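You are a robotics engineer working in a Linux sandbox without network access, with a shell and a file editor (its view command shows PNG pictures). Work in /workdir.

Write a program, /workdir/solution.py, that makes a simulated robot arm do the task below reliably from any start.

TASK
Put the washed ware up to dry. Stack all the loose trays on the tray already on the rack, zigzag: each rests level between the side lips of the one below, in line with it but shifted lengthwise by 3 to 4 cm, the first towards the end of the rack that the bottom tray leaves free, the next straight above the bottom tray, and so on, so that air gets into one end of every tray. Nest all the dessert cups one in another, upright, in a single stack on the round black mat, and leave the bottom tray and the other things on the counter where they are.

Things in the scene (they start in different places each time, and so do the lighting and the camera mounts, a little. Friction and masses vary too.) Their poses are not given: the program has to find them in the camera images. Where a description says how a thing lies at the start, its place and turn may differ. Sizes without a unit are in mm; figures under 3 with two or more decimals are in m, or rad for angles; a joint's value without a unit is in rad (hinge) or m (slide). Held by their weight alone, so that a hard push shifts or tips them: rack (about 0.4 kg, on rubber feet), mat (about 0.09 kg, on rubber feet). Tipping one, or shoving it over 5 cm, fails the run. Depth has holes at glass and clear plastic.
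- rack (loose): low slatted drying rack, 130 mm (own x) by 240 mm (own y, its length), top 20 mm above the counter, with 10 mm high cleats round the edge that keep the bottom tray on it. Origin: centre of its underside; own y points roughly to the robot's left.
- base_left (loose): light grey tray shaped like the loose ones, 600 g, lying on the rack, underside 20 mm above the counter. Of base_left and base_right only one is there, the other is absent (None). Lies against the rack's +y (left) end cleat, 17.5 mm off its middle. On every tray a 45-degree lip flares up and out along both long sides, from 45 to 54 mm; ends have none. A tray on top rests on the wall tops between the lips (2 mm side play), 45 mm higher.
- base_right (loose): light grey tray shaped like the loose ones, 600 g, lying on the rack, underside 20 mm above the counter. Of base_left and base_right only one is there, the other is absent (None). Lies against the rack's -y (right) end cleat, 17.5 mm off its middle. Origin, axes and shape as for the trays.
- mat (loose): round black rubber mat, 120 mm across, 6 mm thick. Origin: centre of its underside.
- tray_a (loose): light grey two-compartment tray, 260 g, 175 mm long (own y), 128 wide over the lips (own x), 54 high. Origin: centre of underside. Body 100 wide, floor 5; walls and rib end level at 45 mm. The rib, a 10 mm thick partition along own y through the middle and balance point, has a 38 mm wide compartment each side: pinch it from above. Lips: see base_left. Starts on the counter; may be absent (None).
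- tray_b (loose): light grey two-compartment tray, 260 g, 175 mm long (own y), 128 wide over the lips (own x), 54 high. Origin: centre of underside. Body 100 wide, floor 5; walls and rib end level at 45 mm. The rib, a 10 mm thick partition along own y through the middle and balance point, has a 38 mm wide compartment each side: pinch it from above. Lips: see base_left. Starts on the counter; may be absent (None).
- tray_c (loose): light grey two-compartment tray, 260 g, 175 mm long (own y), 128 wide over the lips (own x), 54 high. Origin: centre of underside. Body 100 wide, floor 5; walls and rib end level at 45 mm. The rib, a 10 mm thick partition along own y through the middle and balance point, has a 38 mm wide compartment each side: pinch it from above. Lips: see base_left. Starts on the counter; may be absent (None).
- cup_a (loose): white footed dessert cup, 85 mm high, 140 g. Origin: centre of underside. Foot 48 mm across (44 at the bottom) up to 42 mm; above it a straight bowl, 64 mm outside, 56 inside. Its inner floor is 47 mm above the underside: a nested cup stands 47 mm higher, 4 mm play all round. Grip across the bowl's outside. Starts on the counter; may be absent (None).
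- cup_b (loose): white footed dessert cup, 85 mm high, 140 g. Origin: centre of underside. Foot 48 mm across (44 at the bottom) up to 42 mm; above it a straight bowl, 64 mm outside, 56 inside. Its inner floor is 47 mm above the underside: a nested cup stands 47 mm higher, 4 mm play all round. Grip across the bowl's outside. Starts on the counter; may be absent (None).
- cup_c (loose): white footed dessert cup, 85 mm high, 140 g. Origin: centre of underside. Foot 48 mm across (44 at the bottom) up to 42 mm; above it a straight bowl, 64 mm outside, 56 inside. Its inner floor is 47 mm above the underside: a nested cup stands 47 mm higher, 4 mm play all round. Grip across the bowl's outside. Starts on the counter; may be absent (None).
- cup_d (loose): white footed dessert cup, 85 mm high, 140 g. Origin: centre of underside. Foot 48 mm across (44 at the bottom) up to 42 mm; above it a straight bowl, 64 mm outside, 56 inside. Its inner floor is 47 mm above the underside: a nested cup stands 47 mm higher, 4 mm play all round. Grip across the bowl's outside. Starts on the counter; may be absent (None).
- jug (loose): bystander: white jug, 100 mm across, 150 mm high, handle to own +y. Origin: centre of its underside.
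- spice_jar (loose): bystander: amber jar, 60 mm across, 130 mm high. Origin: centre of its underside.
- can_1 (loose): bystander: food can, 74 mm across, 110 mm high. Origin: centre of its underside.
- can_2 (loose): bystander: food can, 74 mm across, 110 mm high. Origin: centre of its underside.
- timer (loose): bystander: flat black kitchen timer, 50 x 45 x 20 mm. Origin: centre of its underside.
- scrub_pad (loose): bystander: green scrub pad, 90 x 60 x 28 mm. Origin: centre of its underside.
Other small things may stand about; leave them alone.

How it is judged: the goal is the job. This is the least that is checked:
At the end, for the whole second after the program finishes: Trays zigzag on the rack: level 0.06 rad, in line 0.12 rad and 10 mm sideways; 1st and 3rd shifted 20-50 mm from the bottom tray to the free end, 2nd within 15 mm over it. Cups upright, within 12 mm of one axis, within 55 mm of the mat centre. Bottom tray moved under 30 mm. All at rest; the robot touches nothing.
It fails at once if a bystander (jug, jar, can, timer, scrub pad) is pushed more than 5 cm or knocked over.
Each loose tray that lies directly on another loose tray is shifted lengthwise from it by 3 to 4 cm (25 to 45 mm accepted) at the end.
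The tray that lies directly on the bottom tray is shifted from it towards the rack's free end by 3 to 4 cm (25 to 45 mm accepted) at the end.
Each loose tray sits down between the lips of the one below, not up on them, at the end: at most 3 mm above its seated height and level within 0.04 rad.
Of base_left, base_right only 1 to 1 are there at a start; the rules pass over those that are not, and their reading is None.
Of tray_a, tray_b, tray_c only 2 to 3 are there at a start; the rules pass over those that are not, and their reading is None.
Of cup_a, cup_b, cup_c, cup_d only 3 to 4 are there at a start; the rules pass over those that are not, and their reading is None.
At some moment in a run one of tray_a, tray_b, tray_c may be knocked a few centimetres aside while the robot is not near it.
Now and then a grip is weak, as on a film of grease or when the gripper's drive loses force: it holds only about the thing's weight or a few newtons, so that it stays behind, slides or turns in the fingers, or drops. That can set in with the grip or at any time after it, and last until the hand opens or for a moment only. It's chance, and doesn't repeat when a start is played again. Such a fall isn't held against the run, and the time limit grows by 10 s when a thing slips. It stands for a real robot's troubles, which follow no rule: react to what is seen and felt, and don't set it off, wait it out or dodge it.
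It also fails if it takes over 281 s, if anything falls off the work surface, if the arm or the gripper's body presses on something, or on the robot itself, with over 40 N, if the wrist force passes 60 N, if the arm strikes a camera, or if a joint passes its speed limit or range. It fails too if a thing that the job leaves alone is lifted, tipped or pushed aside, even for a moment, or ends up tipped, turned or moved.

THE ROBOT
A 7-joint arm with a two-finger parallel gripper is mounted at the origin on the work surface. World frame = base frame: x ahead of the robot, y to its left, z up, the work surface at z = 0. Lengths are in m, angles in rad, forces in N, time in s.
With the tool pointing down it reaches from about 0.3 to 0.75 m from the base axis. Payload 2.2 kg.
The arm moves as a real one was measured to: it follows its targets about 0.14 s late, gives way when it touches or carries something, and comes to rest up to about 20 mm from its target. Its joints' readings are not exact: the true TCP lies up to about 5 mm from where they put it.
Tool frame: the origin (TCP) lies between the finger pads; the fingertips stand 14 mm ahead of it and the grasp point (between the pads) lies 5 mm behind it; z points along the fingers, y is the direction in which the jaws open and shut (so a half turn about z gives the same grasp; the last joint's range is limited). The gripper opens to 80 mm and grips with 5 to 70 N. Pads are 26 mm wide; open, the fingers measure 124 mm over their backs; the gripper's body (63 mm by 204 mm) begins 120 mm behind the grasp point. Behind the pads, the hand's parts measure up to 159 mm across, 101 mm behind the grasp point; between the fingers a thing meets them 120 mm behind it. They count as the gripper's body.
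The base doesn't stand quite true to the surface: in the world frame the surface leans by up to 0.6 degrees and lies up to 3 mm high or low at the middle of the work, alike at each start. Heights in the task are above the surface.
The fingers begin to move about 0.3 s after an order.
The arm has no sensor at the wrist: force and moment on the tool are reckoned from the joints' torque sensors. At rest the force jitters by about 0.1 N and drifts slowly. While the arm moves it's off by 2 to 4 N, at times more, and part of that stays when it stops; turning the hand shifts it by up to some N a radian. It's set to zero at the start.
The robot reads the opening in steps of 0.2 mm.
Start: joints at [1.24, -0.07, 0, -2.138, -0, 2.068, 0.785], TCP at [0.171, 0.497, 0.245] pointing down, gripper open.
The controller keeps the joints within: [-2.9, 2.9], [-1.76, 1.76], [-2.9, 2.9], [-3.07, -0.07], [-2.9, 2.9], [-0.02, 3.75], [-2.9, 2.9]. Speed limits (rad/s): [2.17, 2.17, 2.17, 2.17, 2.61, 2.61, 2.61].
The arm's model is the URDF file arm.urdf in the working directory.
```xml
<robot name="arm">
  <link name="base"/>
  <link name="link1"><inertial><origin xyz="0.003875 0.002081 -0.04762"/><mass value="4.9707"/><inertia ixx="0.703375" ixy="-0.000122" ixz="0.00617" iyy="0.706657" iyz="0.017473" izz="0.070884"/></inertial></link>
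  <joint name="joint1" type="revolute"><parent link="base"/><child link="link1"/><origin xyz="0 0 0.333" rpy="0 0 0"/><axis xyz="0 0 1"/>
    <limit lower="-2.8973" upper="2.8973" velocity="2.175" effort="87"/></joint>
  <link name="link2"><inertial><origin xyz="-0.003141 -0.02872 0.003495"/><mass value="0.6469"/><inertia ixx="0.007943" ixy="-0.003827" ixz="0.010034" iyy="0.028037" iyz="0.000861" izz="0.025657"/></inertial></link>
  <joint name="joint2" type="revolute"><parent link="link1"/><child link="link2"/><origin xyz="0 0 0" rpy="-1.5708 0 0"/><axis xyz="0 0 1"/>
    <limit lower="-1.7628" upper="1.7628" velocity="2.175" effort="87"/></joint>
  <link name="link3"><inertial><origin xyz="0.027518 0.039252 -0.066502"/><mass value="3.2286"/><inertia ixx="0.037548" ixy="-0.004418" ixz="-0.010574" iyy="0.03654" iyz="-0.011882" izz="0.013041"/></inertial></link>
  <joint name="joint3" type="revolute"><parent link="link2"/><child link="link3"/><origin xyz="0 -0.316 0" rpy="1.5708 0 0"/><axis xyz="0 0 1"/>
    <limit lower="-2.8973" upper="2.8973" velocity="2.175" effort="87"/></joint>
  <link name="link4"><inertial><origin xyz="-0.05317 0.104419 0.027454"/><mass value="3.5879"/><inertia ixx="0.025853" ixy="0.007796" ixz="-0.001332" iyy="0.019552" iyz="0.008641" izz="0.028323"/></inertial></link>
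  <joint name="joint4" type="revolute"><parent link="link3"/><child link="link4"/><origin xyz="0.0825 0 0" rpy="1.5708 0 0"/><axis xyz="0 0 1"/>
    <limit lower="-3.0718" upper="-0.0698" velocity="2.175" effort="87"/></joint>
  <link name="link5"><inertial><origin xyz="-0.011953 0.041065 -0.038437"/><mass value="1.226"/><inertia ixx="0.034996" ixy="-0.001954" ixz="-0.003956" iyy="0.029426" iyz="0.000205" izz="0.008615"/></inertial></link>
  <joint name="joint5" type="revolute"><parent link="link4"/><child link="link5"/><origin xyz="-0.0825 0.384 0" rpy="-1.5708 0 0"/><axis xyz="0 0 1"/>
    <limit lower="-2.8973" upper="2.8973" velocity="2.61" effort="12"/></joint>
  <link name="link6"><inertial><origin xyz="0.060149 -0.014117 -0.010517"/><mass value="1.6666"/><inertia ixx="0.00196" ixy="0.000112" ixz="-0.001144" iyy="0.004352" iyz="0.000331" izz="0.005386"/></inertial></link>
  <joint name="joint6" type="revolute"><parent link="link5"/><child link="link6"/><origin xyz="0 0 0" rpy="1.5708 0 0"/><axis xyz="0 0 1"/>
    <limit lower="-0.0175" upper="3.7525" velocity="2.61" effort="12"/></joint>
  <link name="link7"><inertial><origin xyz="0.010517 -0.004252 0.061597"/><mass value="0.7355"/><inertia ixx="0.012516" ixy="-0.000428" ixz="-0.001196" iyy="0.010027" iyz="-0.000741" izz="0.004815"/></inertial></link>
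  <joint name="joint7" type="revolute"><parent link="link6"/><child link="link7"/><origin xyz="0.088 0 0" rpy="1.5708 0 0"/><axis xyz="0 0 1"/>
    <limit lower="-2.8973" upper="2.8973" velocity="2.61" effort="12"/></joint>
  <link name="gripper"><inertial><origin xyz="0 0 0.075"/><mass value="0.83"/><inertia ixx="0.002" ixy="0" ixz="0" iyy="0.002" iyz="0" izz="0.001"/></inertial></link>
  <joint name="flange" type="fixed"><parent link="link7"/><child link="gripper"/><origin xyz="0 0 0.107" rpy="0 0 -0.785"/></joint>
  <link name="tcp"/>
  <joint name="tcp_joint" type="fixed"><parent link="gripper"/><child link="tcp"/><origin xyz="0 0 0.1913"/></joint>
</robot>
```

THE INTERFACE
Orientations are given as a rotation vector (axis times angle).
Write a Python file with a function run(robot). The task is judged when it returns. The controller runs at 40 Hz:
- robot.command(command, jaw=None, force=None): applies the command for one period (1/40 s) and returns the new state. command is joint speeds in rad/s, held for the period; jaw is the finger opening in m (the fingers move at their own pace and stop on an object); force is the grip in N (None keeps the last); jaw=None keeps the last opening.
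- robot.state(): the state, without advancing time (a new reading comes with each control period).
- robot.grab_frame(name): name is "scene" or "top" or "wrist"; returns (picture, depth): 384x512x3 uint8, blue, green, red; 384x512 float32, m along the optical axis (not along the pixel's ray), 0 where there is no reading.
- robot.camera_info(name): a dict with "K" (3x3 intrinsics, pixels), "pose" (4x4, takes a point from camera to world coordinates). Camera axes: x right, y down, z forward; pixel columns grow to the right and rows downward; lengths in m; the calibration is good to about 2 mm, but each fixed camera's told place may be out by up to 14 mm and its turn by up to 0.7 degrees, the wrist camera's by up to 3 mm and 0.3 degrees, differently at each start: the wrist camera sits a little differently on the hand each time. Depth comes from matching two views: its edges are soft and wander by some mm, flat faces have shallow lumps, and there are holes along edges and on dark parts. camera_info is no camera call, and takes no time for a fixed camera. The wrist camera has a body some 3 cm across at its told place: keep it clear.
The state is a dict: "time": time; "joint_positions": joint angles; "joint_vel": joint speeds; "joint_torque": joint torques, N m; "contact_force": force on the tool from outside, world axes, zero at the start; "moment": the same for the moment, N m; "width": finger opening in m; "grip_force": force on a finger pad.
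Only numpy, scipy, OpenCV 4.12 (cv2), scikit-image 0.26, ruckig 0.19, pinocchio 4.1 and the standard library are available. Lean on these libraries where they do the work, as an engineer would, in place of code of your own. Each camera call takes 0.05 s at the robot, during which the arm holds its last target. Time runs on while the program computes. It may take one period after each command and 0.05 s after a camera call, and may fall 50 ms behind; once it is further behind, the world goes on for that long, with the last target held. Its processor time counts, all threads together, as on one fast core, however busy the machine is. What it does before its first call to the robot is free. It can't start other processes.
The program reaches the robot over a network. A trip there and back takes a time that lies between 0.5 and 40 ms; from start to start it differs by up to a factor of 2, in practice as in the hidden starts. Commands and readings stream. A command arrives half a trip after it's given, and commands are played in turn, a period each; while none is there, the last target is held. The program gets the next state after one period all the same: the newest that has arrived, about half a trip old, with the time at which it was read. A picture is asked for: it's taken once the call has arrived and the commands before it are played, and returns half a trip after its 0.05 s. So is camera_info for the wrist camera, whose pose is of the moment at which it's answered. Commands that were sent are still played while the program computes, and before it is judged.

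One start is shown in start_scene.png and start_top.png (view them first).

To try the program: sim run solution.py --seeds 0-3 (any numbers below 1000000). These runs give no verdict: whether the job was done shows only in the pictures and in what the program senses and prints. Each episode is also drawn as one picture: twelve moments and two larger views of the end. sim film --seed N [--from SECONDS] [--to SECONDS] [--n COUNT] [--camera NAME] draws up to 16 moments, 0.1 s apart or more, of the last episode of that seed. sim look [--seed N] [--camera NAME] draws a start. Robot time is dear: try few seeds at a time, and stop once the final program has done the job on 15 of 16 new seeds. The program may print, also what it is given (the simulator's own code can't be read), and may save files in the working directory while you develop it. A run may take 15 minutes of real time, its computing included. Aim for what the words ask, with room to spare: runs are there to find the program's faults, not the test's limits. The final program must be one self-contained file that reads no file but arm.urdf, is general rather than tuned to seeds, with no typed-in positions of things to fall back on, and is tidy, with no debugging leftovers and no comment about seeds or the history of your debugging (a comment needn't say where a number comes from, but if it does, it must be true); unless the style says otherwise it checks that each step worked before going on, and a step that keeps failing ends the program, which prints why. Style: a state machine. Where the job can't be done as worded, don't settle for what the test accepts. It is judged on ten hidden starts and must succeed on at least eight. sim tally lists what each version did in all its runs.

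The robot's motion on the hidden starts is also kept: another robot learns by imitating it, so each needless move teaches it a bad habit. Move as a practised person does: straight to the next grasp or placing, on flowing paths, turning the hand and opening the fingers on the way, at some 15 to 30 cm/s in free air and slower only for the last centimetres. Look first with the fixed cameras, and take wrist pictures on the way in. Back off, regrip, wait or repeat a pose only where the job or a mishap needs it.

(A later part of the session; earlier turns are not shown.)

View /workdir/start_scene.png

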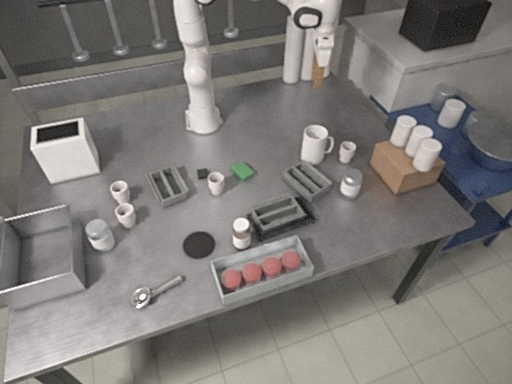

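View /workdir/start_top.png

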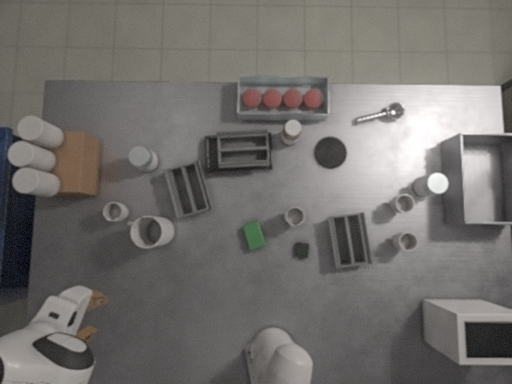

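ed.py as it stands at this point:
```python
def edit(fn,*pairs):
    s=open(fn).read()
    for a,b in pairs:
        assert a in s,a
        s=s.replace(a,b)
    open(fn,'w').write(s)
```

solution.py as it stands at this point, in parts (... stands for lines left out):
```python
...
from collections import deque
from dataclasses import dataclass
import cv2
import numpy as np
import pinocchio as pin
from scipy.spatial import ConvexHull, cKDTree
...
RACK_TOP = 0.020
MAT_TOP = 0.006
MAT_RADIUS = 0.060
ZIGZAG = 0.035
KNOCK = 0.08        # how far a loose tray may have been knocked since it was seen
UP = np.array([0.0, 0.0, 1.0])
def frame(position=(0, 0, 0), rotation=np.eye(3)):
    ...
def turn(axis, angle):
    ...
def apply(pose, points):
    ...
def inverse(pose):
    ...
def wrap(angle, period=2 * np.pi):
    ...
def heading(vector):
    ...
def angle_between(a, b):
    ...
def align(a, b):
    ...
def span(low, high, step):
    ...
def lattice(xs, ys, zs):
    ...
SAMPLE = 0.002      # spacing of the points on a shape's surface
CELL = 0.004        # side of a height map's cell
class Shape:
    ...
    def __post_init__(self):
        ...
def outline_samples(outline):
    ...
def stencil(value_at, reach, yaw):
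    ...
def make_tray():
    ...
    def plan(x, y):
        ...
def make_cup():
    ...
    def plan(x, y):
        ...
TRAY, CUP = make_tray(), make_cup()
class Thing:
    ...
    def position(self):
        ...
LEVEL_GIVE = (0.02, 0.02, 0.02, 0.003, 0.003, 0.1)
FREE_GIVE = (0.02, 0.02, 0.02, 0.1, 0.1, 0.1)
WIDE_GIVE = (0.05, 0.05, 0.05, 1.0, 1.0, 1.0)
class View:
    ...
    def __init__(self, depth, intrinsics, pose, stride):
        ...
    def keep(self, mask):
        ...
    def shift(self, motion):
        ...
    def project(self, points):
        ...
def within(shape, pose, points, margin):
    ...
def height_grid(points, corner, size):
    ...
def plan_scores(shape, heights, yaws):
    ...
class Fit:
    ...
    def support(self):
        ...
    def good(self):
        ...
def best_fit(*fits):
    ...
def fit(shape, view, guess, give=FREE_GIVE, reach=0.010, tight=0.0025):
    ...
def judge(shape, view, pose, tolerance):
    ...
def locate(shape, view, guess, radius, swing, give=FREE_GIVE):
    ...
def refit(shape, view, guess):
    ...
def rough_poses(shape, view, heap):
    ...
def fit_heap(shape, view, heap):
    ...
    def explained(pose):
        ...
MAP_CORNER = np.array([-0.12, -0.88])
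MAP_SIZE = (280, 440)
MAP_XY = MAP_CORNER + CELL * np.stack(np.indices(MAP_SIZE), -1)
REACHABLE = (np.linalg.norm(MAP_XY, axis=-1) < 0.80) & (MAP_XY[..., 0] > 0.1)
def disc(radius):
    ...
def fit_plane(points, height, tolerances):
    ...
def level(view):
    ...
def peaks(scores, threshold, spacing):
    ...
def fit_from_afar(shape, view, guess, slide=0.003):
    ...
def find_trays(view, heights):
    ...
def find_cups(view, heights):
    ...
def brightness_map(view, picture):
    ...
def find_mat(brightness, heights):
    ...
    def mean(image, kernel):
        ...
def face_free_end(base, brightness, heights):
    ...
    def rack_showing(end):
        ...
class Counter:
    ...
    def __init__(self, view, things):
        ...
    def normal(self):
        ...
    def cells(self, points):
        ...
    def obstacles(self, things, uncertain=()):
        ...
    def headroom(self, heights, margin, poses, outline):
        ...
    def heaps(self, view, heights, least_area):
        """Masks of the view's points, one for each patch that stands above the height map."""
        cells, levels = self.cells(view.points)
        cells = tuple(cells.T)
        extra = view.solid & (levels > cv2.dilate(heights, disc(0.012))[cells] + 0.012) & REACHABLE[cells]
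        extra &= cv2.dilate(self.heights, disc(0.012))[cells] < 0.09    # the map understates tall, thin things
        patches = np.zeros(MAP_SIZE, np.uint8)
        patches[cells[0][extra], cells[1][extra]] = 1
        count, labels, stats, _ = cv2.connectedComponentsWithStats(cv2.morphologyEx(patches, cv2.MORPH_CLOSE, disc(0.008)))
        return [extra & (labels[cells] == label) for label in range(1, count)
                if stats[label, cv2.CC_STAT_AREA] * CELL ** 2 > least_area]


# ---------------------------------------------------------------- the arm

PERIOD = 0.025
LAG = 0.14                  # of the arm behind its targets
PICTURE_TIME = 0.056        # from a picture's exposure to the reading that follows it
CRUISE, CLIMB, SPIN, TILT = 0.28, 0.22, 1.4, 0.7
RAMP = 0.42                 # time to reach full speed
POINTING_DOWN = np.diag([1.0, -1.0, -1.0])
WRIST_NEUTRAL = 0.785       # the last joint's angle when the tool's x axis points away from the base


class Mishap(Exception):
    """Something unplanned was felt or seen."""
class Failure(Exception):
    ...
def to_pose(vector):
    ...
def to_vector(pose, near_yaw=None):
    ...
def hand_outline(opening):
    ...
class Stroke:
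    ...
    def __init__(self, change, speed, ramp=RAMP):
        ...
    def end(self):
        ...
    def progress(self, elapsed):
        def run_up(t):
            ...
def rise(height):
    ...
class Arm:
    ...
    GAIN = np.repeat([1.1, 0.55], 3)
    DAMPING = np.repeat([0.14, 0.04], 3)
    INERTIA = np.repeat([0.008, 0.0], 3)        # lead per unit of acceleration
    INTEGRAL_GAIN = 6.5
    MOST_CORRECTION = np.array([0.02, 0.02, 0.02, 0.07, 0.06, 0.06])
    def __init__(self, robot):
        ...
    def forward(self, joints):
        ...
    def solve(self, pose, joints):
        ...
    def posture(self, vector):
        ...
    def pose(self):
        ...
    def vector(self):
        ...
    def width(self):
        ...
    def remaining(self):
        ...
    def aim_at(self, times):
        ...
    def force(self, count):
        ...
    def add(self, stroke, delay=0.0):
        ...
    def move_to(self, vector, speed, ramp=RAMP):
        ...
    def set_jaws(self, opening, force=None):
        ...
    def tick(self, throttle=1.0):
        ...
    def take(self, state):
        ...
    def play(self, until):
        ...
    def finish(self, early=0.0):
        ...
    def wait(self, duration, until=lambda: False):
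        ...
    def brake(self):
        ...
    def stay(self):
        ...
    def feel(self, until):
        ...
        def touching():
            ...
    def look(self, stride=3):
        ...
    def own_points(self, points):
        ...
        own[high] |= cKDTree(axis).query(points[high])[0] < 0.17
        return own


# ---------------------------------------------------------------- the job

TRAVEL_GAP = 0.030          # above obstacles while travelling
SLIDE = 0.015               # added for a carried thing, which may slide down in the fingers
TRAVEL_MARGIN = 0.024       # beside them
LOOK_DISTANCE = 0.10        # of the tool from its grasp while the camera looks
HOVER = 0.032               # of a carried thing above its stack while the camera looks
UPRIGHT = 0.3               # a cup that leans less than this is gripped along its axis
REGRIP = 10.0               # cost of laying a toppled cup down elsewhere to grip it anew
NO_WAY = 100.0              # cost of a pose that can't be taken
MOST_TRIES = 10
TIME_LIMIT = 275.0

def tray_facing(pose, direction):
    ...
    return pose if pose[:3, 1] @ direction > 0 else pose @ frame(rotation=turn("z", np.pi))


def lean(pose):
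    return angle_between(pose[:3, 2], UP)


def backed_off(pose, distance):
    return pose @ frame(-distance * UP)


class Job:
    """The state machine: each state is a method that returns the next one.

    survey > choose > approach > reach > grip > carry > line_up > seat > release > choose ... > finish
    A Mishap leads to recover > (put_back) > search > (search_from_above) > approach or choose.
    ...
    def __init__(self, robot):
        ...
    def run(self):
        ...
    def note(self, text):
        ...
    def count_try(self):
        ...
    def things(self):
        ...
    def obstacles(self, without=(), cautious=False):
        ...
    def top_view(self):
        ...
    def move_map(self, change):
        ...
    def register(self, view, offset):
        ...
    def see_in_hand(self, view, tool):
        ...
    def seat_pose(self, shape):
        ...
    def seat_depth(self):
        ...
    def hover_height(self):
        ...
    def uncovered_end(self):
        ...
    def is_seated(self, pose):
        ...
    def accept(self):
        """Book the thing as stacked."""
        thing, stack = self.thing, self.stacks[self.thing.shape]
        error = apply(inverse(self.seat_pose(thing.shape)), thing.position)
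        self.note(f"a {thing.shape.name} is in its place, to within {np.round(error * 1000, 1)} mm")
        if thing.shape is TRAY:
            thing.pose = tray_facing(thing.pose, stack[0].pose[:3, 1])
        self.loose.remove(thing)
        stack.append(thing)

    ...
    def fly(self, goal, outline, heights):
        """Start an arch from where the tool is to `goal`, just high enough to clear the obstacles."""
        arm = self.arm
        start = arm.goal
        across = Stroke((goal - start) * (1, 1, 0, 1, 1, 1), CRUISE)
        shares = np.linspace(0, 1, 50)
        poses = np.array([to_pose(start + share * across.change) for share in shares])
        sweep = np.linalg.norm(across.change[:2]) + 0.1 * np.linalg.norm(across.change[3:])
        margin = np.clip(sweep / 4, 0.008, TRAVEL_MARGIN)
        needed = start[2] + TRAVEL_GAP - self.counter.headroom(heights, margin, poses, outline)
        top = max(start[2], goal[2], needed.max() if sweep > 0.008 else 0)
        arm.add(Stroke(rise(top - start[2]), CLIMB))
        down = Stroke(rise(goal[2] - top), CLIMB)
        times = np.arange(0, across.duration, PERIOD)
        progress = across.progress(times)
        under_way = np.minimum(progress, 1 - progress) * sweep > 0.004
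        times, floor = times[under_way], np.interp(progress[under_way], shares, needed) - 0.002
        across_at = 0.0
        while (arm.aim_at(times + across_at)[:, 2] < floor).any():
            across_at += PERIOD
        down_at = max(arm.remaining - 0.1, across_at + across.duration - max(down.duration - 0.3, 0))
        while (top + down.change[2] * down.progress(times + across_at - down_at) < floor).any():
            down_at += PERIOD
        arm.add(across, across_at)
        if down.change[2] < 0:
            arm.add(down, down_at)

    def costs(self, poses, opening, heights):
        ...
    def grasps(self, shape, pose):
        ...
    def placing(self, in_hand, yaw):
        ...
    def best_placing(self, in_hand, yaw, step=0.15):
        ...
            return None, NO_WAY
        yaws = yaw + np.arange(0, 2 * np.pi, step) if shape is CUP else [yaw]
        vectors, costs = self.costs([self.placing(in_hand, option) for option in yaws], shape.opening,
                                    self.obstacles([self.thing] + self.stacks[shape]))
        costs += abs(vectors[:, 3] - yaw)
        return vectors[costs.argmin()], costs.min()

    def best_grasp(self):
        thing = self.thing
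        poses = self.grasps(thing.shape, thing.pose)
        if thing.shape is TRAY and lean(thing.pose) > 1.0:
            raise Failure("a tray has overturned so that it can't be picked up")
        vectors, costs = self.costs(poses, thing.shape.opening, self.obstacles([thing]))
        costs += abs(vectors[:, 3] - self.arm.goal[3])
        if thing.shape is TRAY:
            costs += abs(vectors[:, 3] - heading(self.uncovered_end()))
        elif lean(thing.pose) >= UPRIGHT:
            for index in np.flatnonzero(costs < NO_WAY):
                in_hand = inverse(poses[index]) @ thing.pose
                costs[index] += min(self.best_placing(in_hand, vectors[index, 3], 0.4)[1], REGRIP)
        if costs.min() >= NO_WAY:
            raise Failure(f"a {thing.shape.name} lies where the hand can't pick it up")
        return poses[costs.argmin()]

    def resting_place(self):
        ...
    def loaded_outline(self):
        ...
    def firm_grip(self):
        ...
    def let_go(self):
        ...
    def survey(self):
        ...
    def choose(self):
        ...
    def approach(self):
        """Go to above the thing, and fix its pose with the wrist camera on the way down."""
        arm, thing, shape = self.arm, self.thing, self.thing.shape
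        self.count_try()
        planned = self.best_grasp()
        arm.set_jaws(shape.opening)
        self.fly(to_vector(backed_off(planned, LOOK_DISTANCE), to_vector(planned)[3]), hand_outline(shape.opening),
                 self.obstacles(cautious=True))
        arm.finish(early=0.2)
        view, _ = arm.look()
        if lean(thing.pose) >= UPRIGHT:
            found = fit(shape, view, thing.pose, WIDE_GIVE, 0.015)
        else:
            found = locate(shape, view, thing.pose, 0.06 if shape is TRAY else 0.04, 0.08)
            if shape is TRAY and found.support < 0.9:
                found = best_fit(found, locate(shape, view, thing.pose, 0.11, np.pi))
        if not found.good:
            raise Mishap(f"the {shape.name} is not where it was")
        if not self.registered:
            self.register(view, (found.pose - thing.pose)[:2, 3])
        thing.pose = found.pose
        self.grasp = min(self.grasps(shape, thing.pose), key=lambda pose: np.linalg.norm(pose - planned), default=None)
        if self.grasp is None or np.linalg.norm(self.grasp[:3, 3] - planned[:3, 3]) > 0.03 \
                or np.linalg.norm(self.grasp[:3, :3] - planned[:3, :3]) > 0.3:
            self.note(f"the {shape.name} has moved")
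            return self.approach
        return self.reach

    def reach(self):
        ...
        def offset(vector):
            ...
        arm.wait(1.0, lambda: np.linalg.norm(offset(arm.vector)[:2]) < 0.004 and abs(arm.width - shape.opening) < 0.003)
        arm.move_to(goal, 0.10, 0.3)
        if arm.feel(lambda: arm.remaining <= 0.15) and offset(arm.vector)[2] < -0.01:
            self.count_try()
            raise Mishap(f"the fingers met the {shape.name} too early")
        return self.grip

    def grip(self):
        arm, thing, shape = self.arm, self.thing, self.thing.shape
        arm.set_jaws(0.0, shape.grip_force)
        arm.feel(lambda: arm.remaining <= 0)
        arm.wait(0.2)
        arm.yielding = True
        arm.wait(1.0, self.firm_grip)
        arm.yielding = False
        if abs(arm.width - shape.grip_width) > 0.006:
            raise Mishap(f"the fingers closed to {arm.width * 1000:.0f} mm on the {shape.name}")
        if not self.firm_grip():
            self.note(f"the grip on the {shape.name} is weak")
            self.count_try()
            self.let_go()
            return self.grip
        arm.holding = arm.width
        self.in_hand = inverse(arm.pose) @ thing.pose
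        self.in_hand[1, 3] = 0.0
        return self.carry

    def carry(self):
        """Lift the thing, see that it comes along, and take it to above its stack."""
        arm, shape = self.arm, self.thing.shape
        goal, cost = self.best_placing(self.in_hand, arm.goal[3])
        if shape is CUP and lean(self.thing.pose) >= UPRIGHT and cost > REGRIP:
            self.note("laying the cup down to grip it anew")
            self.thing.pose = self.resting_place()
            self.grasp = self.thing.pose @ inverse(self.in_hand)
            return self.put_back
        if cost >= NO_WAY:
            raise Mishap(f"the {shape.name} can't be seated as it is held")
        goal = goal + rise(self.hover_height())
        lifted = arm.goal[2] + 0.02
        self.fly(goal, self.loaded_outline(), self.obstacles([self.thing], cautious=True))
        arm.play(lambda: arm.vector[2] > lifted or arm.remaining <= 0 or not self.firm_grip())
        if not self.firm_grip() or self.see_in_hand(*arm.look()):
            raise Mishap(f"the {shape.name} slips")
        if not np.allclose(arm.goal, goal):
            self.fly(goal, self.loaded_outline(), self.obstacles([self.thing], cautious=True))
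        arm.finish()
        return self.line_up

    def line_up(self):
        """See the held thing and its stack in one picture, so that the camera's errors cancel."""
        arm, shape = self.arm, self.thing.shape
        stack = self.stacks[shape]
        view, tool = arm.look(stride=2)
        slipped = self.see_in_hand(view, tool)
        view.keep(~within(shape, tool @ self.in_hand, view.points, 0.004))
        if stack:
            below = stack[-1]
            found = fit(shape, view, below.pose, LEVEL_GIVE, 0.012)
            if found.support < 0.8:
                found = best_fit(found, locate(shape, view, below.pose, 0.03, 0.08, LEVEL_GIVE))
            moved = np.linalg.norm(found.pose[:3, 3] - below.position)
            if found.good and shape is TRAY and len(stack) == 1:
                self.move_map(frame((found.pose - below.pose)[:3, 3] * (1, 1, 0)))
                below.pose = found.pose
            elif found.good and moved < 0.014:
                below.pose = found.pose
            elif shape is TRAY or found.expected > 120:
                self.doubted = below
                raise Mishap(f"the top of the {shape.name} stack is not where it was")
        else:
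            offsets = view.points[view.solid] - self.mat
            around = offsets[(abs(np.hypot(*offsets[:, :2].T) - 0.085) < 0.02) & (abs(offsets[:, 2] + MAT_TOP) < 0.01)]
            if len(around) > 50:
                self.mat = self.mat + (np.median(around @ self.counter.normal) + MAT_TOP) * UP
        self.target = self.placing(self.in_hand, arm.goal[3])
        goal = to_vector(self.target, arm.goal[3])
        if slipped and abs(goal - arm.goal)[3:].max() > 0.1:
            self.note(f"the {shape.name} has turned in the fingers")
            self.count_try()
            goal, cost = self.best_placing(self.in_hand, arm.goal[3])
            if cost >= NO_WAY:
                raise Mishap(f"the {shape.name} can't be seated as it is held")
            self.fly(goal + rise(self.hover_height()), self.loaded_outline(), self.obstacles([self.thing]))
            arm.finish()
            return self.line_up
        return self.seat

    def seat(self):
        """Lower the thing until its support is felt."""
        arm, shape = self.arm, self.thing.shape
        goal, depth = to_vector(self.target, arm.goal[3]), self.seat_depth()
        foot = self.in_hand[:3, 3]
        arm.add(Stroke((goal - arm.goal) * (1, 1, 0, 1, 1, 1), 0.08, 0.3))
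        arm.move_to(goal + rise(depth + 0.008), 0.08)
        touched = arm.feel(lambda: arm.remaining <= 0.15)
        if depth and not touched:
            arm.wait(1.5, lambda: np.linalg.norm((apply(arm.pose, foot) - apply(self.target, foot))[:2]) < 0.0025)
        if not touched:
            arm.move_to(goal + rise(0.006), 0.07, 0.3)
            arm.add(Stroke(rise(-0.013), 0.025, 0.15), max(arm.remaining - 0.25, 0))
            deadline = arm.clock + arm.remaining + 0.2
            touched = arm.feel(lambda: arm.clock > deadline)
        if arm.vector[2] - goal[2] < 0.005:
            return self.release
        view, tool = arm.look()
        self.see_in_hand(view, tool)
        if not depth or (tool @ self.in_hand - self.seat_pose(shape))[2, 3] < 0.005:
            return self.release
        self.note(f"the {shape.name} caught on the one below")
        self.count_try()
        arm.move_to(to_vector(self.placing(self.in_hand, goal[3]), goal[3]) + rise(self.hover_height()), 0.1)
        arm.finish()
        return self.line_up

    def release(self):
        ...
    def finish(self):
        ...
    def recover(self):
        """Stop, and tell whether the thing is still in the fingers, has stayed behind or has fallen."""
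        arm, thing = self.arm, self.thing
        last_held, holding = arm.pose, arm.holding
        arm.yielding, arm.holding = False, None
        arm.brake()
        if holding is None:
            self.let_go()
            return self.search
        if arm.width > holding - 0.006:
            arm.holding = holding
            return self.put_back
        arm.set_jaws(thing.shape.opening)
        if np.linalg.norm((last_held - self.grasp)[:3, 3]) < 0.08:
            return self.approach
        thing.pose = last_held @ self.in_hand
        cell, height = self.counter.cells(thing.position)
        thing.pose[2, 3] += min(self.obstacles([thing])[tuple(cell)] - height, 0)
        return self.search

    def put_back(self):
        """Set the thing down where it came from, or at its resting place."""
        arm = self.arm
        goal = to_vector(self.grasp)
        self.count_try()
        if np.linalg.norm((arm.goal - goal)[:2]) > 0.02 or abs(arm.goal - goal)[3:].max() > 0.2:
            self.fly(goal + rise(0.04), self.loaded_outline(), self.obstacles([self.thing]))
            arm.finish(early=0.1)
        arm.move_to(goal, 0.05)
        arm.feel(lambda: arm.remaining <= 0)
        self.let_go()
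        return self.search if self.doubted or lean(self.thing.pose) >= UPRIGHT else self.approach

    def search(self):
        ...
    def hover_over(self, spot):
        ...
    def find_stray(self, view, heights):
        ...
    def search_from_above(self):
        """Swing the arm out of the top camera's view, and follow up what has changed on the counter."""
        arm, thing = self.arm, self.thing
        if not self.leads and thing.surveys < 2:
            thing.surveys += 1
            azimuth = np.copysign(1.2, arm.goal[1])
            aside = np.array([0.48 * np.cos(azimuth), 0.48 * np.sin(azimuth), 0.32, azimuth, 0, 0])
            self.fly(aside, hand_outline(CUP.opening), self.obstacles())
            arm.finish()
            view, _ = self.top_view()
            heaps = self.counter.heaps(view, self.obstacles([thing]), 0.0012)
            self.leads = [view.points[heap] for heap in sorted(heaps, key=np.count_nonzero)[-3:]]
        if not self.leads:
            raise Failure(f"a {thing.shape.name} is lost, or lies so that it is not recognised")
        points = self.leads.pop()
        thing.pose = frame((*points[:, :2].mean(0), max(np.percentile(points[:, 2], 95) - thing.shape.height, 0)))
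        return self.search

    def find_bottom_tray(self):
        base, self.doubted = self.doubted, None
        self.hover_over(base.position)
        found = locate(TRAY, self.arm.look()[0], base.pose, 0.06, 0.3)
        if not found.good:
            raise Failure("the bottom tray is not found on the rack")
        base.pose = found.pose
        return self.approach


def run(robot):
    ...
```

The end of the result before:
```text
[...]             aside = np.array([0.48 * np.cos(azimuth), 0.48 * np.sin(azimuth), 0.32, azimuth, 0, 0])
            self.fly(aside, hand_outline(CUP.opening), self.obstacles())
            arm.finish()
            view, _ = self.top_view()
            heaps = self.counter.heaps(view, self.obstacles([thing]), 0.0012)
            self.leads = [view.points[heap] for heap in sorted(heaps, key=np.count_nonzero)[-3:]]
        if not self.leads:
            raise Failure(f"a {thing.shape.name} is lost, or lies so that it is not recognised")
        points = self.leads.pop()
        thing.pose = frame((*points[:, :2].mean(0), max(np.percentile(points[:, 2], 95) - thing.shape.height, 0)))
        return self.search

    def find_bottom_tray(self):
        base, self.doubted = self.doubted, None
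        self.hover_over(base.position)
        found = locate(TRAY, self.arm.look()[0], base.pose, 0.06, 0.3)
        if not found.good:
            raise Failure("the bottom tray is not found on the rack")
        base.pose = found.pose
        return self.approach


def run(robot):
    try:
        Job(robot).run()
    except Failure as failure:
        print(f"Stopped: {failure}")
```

```bash
cd /workdir; python3 - <<'E'
from ed import edit
edit('solution.py',
("""        count, labels, stats, _ = cv2.connectedComponentsWithStats(cv2.morphologyEx(patches, cv2.MORPH_CLOSE, disc(0.008)))
""","""        patches = cv2.morphologyEx(patches, cv2.MORPH_CLOSE, disc(0.008))
        count, labels, stats, _ = cv2.connectedComponentsWithStats(patches)
"""),
("""SLIDE = 0.015               # added for a carried thing, which may slide down in the fingers
TRAVEL_MARGIN = 0.024       # beside them
""","""TRAVEL_MARGIN = 0.024       # beside them
SLIDE = 0.015               # extra gap under a carried thing, which may slide down in the fingers
"""),
("CRUISE, CLIMB, SPIN, TILT = 0.28, 0.22, 1.4, 0.7\n","CRUISE, CLIMB = 0.28, 0.22  # speeds across, and up or down\nSPIN, TILT = 1.4, 0.7       # turning speeds about the vertical, and away from it\n"),
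("A Mishap leads to recover > (put_back) > search > (search_from_above) > approach or choose.","A Mishap leads to recover, and from there by put_back or one of the searches back into this cycle."),
("""np.linalg.norm(pose - planned), default=None)
        if self.grasp is None or np.linalg.norm(self.grasp[:3, 3] - planned[:3, 3]) > 0.03 \\
                or np.linalg.norm(self.grasp[:3, :3] - planned[:3, :3]) > 0.3:
""","""np.linalg.norm(pose - planned))
        if not close(self.grasp, planned, 0.03, 0.2):
"""),
("def backed_off(",'''def close(a, b, distance, angle):
    difference = inverse(a) @ b
    return np.linalg.norm(difference[:3, 3]) < distance and np.linalg.norm(pin.log3(difference[:3, :3])) < angle


def backed_off('''),
("            touched = arm.feel(lambda: arm.clock > deadline)","            arm.feel(lambda: arm.clock > deadline)"),
("    def grip(self):\n",'    def grip(self):\n        """Close the fingers, and check their opening and force."""\n'),
("    def best_grasp(self):\n",'    def best_grasp(self):\n        """The grasp with most room and least turning, on the way in and on to the stack."""\n'),
("    def find_bottom_tray(self):\n",'    def find_bottom_tray(self):\n        """Fix the bottom tray\'s pose with an empty hand."""\n'),
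("""        if not np.allclose(arm.goal, goal):
""","""        if not np.allclose(arm.goal, goal):     # a doubtful picture has stopped the arm
"""),
("""        return self.search if self.doubted or lean(self.thing.pose) >= UPRIGHT else self.approach
""","""        if self.doubted or lean(thing.pose) >= UPRIGHT:
            return self.search
        found = refit(thing.shape, arm.look()[0], thing.pose)
        if found.good and close(found.pose, thing.pose, 0.005, 0.1) and close(arm.pose, self.grasp, 0.005, 0.1):
            return self.grip
        return self.approach
"""),
("""        arm = self.arm
        goal = to_vector(self.grasp)
""","""        arm, thing = self.arm, self.thing
        goal = to_vector(self.grasp)
"""),
("self.fly(goal + rise(0.04), self.loaded_outline(), self.obstacles([self.thing]))","self.fly(goal + rise(0.04), self.loaded_outline(), self.obstacles([thing]))"),
("is in its place, to within","is in its place, off by"))
E
awk 'length>120{print FILENAME": "FNR}' solution.py; python3 -c "import solution"; sim run solution.py --seeds 1000-1007 > f1.txt; grep -v "printed" f1.txt
```

```text
seed 1000: ran (50.92 s, 0.58 s of it while the program computed)
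  peaks (forces smoothed over 0.04 s; joint_speed as a share of its limit): {'wrist_N': 9.63, 'joint_speed': 0.67}
       0.0 s  found 2 loose trays and 4 cups
       8.8 s  a tray is in its place, off by [ 0.6  0.3 -1.9] mm
      17.0 s  a tray is in its place, off by [ 0.1 -1.3  0.1] mm
      23.6 s  a cup is in its place, off by [ 0.4  0.9 -0.9] mm
      30.2 s  a cup is in its place, off by [ 0.5 -1.  -1.2] mm
      38.3 s  a cup is in its place, off by [-0.1 -0.3  0.3] mm
      48.9 s  a cup is in its place, off by [ 0.6 -0.6 -1.3] mm
      49.4 s  all trays and cups are stacked
seed 1001: ran (43.53 s, 0.57 s of it while the program computed)
  peaks (forces smoothed over 0.04 s; joint_speed as a share of its limit): {'wrist_N': 7.14, 'joint_speed': 0.65}
       0.0 s  found 2 loose trays and 3 cups
       9.4 s  a tray is in its place, off by [ 0.8 -0.2 -1. ] mm
      17.6 s  a tray is in its place, off by [ 0.8 -1.4 -0.6] mm
      24.0 s  a cup is in its place, off by [0.3 0.2 1. ] mm
      30.6 s  a cup is in its place, off by [ 0.4 -2.3 -1.2] mm
      41.5 s  a cup is in its place, off by [ 1.2 -1.  -1.8] mm
      42.0 s  all trays and cups are stacked
seed 1002: ran (62.29 s, 0.58 s of it while the program computed)
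  peaks (forces smoothed over 0.04 s; joint_speed as a share of its limit): {'wrist_N': 7.2, 'joint_speed': 0.68}
       0.0 s  found 3 loose trays and 4 cups
       9.4 s  a tray is in its place, off by [-0.2  1.4  1.4] mm
      12.9 s  the tray slips
      13.3 s  the grip was lost
      20.4 s  a tray is in its place, off by [-0.5 -2.1  1.6] mm
      28.8 s  a tray is in its place, off by [-0.2  3.5 -0.1] mm
      35.4 s  a cup is in its place, off by [ 2.2 -1.  -0.6] mm
      42.6 s  a cup is in its place, off by [ 1.1  0.2 -1.4] mm
      50.1 s  a cup is in its place, off by [0.8 1.6 0.4] mm
      60.2 s  a cup is in its place, off by [ 1.1 -0.5 -1.3] mm
      60.7 s  all trays and cups are stacked
seed 1003: ran (84.28 s, 0.7 s of it while the program computed)
  peaks (forces smoothed over 0.04 s; joint_speed as a share of its limit): {'wrist_N': 5.65, 'joint_speed': 0.55}
       0.0 s  found 3 loose trays and 4 cups
       8.8 s  a tray is in its place, off by [ 1.3  2.1 -0.2] mm
      17.9 s  a tray is in its place, off by [ 1.  -1.1  0.5] mm
      24.2 s  the top of the tray stack is not where it was
      29.8 s  found the tray at [ 0.577 -0.009  0.11 ], leaning 0.01 rad
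      36.9 s  a tray is in its place, off by [ 0.  -2.7 -0.5] mm
      45.5 s  a tray is in its place, off by [ 1.2 -0.1  0.5] mm
      56.3 s  a cup is in its place, off by [ 0.5  0.9 -1.2] mm
      63.5 s  a cup is in its place, off by [ 1.2 -0.7 -1. ] mm
      71.5 s  a cup is in its place, off by [ 0.4 -0.5  0.5] mm
      82.2 s  a cup is in its place, off by [0.1 0.  0.2] mm
      82.6 s  all trays and cups are stacked
seed 1004: ran (54.26 s, 0.5 s of it while the program computed)
  peaks (forces smoothed over 0.04 s; joint_speed as a share of its limit): {'wrist_N': 6.28, 'joint_speed': 0.7}
       0.0 s  found 3 loose trays and 3 cups
       8.8 s  a tray is in its place, off by [-1.4  0.4  1.4] mm
      17.2 s  a tray is in its place, off by [-1.6 -1.5 -0.7] mm
      19.6 s  the tray has moved
      26.3 s  a tray is in its place, off by [-1.6  2.   1.6] mm
      34.0 s  a cup is in its place, off by [ 0.4 -0.3 -0.7] mm
      41.2 s  a cup is in its place, off by [1.3 1.1 0.1] mm
      52.2 s  a cup is in its place, off by [1.7 0.6 0. ] mm
      52.7 s  all trays and cups are stacked
seed 1005: ran (49.48 s, 0.62 s of it while the program computed)
  peaks (forces smoothed over 0.04 s; joint_speed as a share of its limit): {'wrist_N': 8.44, 'joint_speed': 0.64}
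       0.0 s  found 3 loose trays and 3 cups
       8.5 s  a tray is in its place, off by [-0.7  1.4 -0.2] mm
      16.8 s  a tray is in its place, off by [-1.3 -0.1 -1.9] mm
      25.7 s  a tray is in its place, off by [-0.4  1.2  0.2] mm
      33.7 s  a cup is in its place, off by [ 0.2 -1.5 -1.5] mm
      40.0 s  a cup is in its place, off by [ 1.8 -1.9 -0.9] mm
      47.4 s  a cup is in its place, off by [ 0.5 -1.7  0.6] mm
      47.9 s  all trays and cups are stacked
seed 1006: ran (66.32 s, 0.71 s of it while the program computed)
  peaks (forces smoothed over 0.04 s; joint_speed as a share of its limit): {'wrist_N': 5.9, 'joint_speed': 0.68}
       0.0 s  found 3 loose trays and 4 cups
       4.9 s  the tray slips
      11.9 s  a tray is in its place, off by [ 0.8  1.  -0.1] mm
      20.5 s  a tray is in its place, off by [ 0.6 -2.5  0.4] mm
      29.3 s  a tray is in its place, off by [ 1.1  1.5 -1.6] mm
      37.8 s  a cup is in its place, off by [-0.9  0.7 -0. ] mm
      44.7 s  a cup is in its place, off by [ 0.5 -1.9  0.6] mm
      52.2 s  a cup is in its place, off by [ 0.8 -1.1 -1.1] mm
      64.3 s  a cup is in its place, off by [-1.3  1.5 -0.6] mm
      64.8 s  all trays and cups are stacked
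seed 1007: ran (59.28 s, 0.7 s of it while the program computed)
  peaks (forces smoothed over 0.04 s; joint_speed as a share of its limit): {'wrist_N': 6.67, 'joint_speed': 0.69}
       0.0 s  found 2 loose trays and 4 cups
       6.1 s  the tray slips
      13.4 s  a tray is in its place, off by [-0.5  1.4 -1.4] mm
      21.7 s  a tray is in its place, off by [-2.2 -0.9  0.2] mm
      28.8 s  a cup is in its place, off by [-0.2 -1.4  0.5] mm
      35.5 s  a cup is in its place, off by [ 1.6  0.4 -2. ] mm
      45.9 s  a cup is in its place, off by [1.3 0.8 0.2] mm
      57.2 s  a cup is in its place, off by [ 0.6  0.6 -0.2] mm
      57.7 s  all trays and cups are stacked
seed 1000 drawn, picture: /workdir/pics/film_82_1000.png
seed 1001 drawn, picture: /workdir/pics/film_82_1001.png
seed 1002 drawn, picture: /workdir/pics/film_82_1002.png
seed 1003 drawn, picture: /workdir/pics/film_82_1003.png
seed 1004 drawn, picture: /workdir/pics/film_82_1004.png
seed 1005 drawn, picture: /workdir/pics/film_82_1005.png
seed 1006 drawn, picture: /workdir/pics/film_82_1006.png
seed 1007 drawn, picture: /workdir/pics/film_82_1007.png
8 run
```

```bash
cd /workdir; sim film --seed 1003 --from 17.5 --to 25 --n 12 --camera top
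```

View /workdir/pics/film_82_1003.png

```text
picture: /workdir/pics/part_1_1003.png
```

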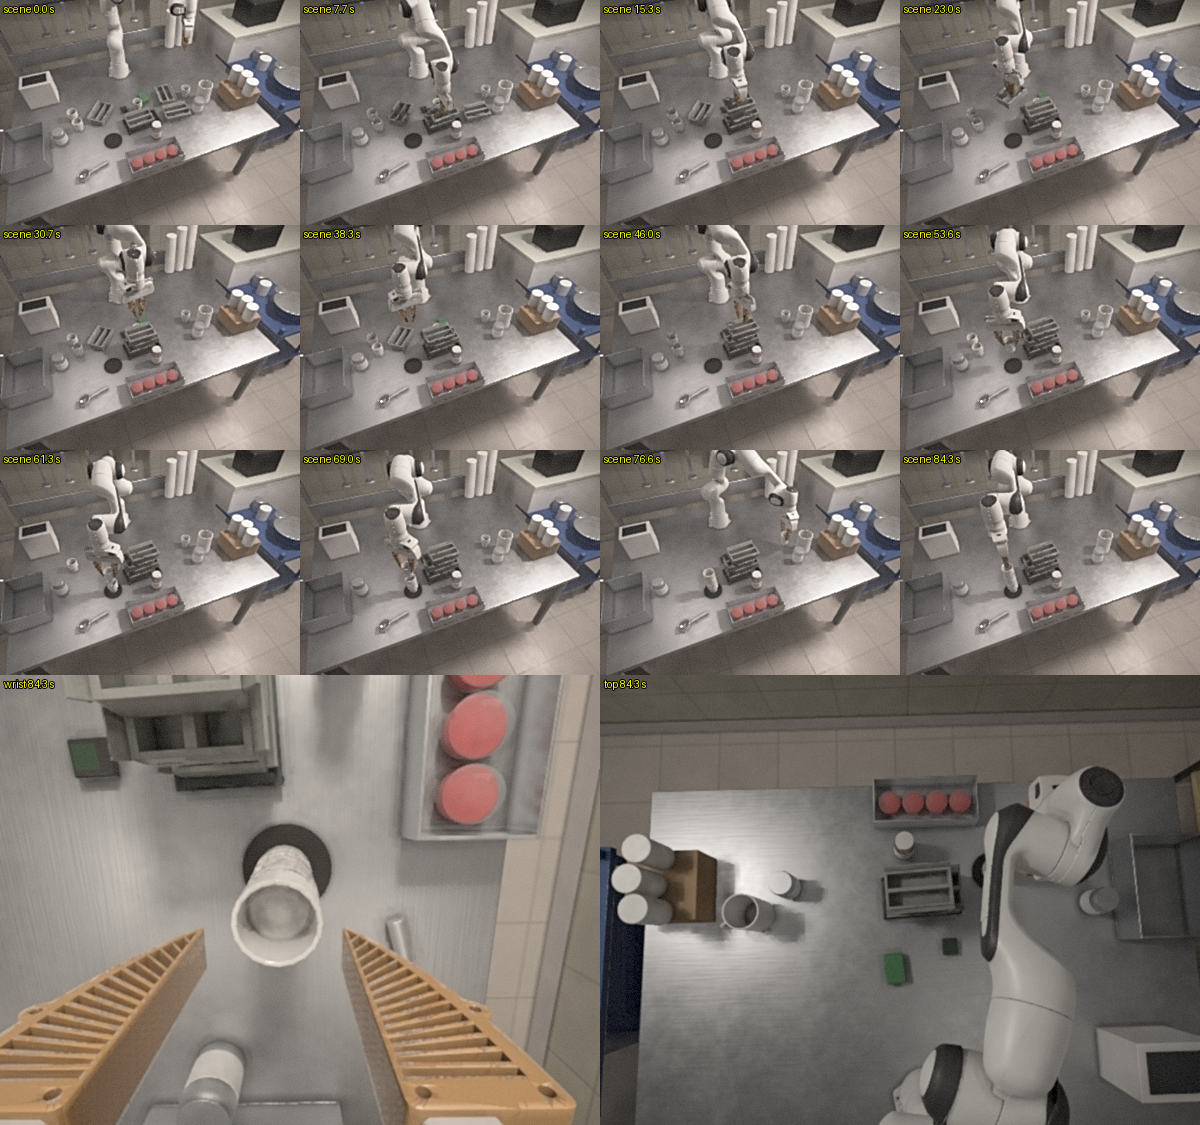

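View /workdir/pics/part_1_1003.png

```bash
cd /workdir; sim film --seed 1003 --from 17.5 --to 31 --n 16 --camera wrist; sim film --seed 1003 --from 18 --to 24 --n 12 --camera scene
```

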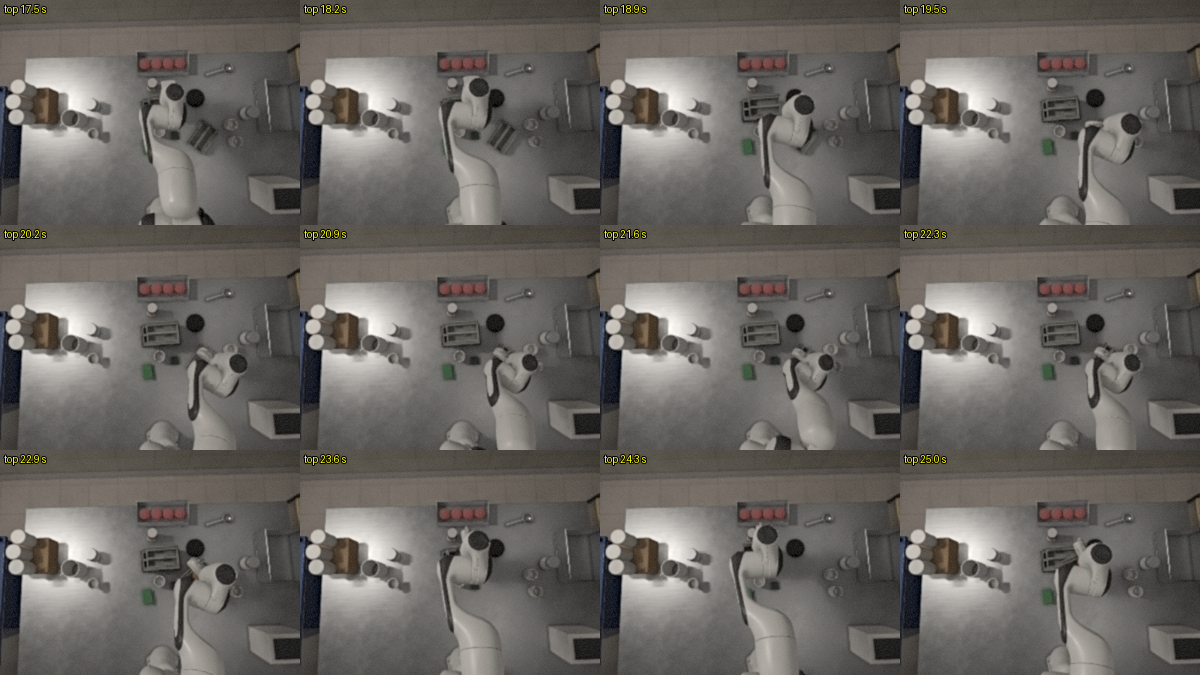

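```text
picture: /workdir/pics/part_2_1003.png
picture: /workdir/pics/part_3_1003.png
```

View /workdir/pics/part_2_1003.png

```bash
cd /workdir; python3 - <<'E'
s=open('solution.py').read()
s=s.replace("            moved = np.linalg.norm(found.pose[:3, 3] - below.position)\n","            moved = np.linalg.norm(found.pose[:3, 3] - below.position)\n            self.note(f'below {below.position.round(4)} {found.pose[:3,3].round(4)} {found.support:.2f} {found.expected}')\n")
open('dev.py','w').write(s+open('rec.py').read())
E
sim run dev.py --seeds 1003
```

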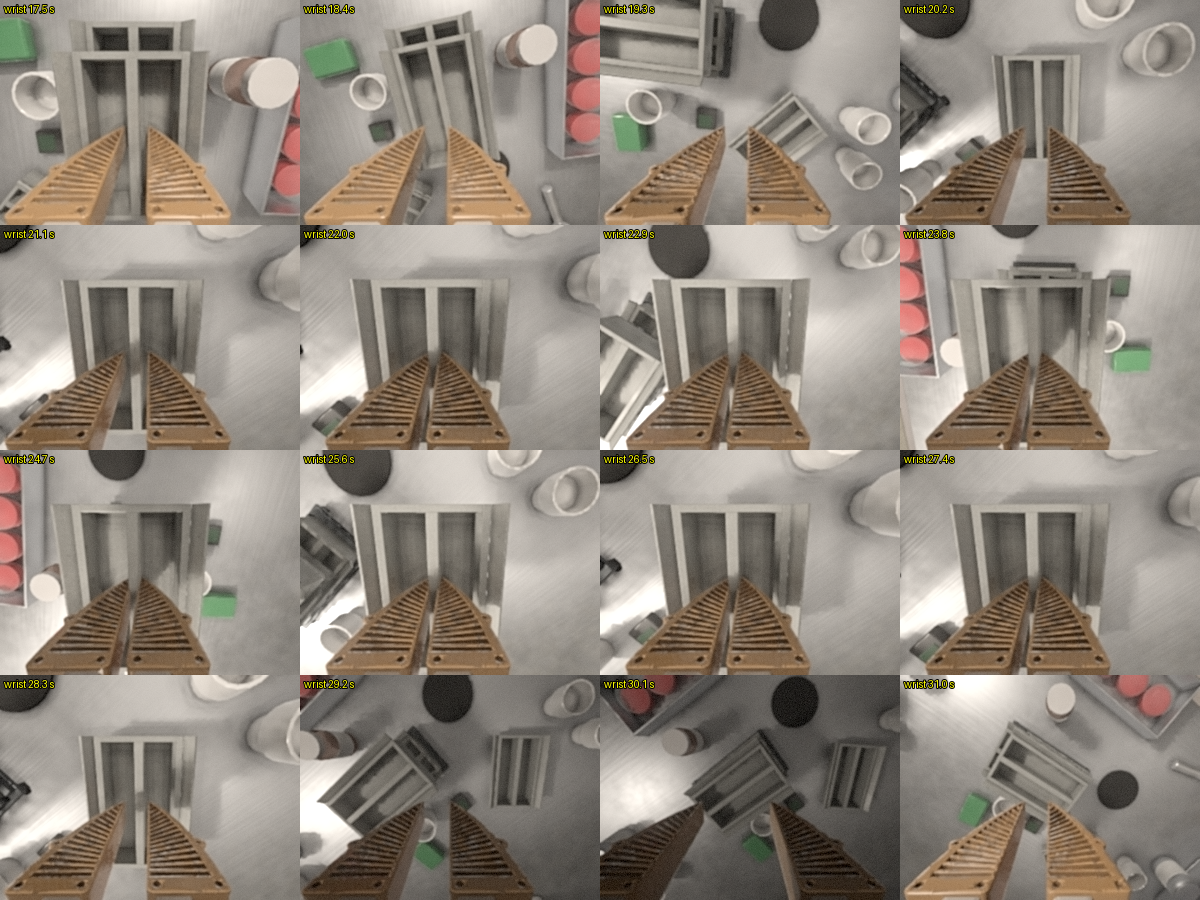

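```text
seed 1003: ran (84.2 s, 0.65 s of it while the program computed)
  peaks (forces smoothed over 0.04 s; joint_speed as a share of its limit): {'wrist_N': 5.74, 'joint_speed': 0.55}
  printed:
    tag 21488149
       0.0 s  found 3 loose trays and 4 cups
       6.3 s  below [ 0.5834 -0.0232  0.0207] [ 0.5852 -0.0226  0.0212] 0.91 125
       8.7 s  a tray is in its place, off by [ 1.4  1.3 -0.1] mm
      15.5 s  below [0.5837 0.0133 0.0664] [0.5851 0.0094 0.066 ] 0.93 73
      17.9 s  a tray is in its place, off by [ 0.8 -1.3  0.5] mm
      24.1 s  below [ 0.5878 -0.0271  0.1112] [ 0.5784 -0.0107  0.1107] 0.94 33
      24.1 s  the top of the tray stack is not where it was
      29.7 s  found the tray at [ 0.577 -0.01   0.11 ], leaning 0.01 rad
      34.5 s  below [0.5851 0.0094 0.066 ] [0.5795 0.0115 0.0654] 0.95 110
      36.8 s  a tray is in its place, off by [-0.3 -3.8 -0.5] mm
      43.0 s  below [ 0.581  -0.0276  0.1096] [ 0.5805 -0.0237  0.1105] 0.95 95
      45.3 s  a tray is in its place, off by [ 1.3 -0.3  0.4] mm
      56.2 s  a cup is in its place, off by [ 0.3  0.2 -1.1] mm
      60.6 s  below [ 0.6573 -0.2266  0.0064] [ 0.6576 -0.2276  0.0074] 0.87 217
      63.4 s  a cup is in its place, off by [ 1.5 -0.7 -1. ] mm
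      68.6 s  below [ 0.6581 -0.2292  0.0534] [ 0.6579 -0.2306  0.0543] 0.96 223
      71.4 s  a cup is in its place, off by [ 0.9 -0.1  0.5] mm
      79.3 s  below [ 0.6583 -0.231   0.1018] [ 0.6562 -0.2326  0.1016] 0.92 196
      82.0 s  a cup is in its place, off by [-0.3 -0.4  0.2] mm
      82.5 s  all trays and cups are stacked
seed 1003 drawn, picture: /workdir/pics/film_83_1003.png
1 run
```

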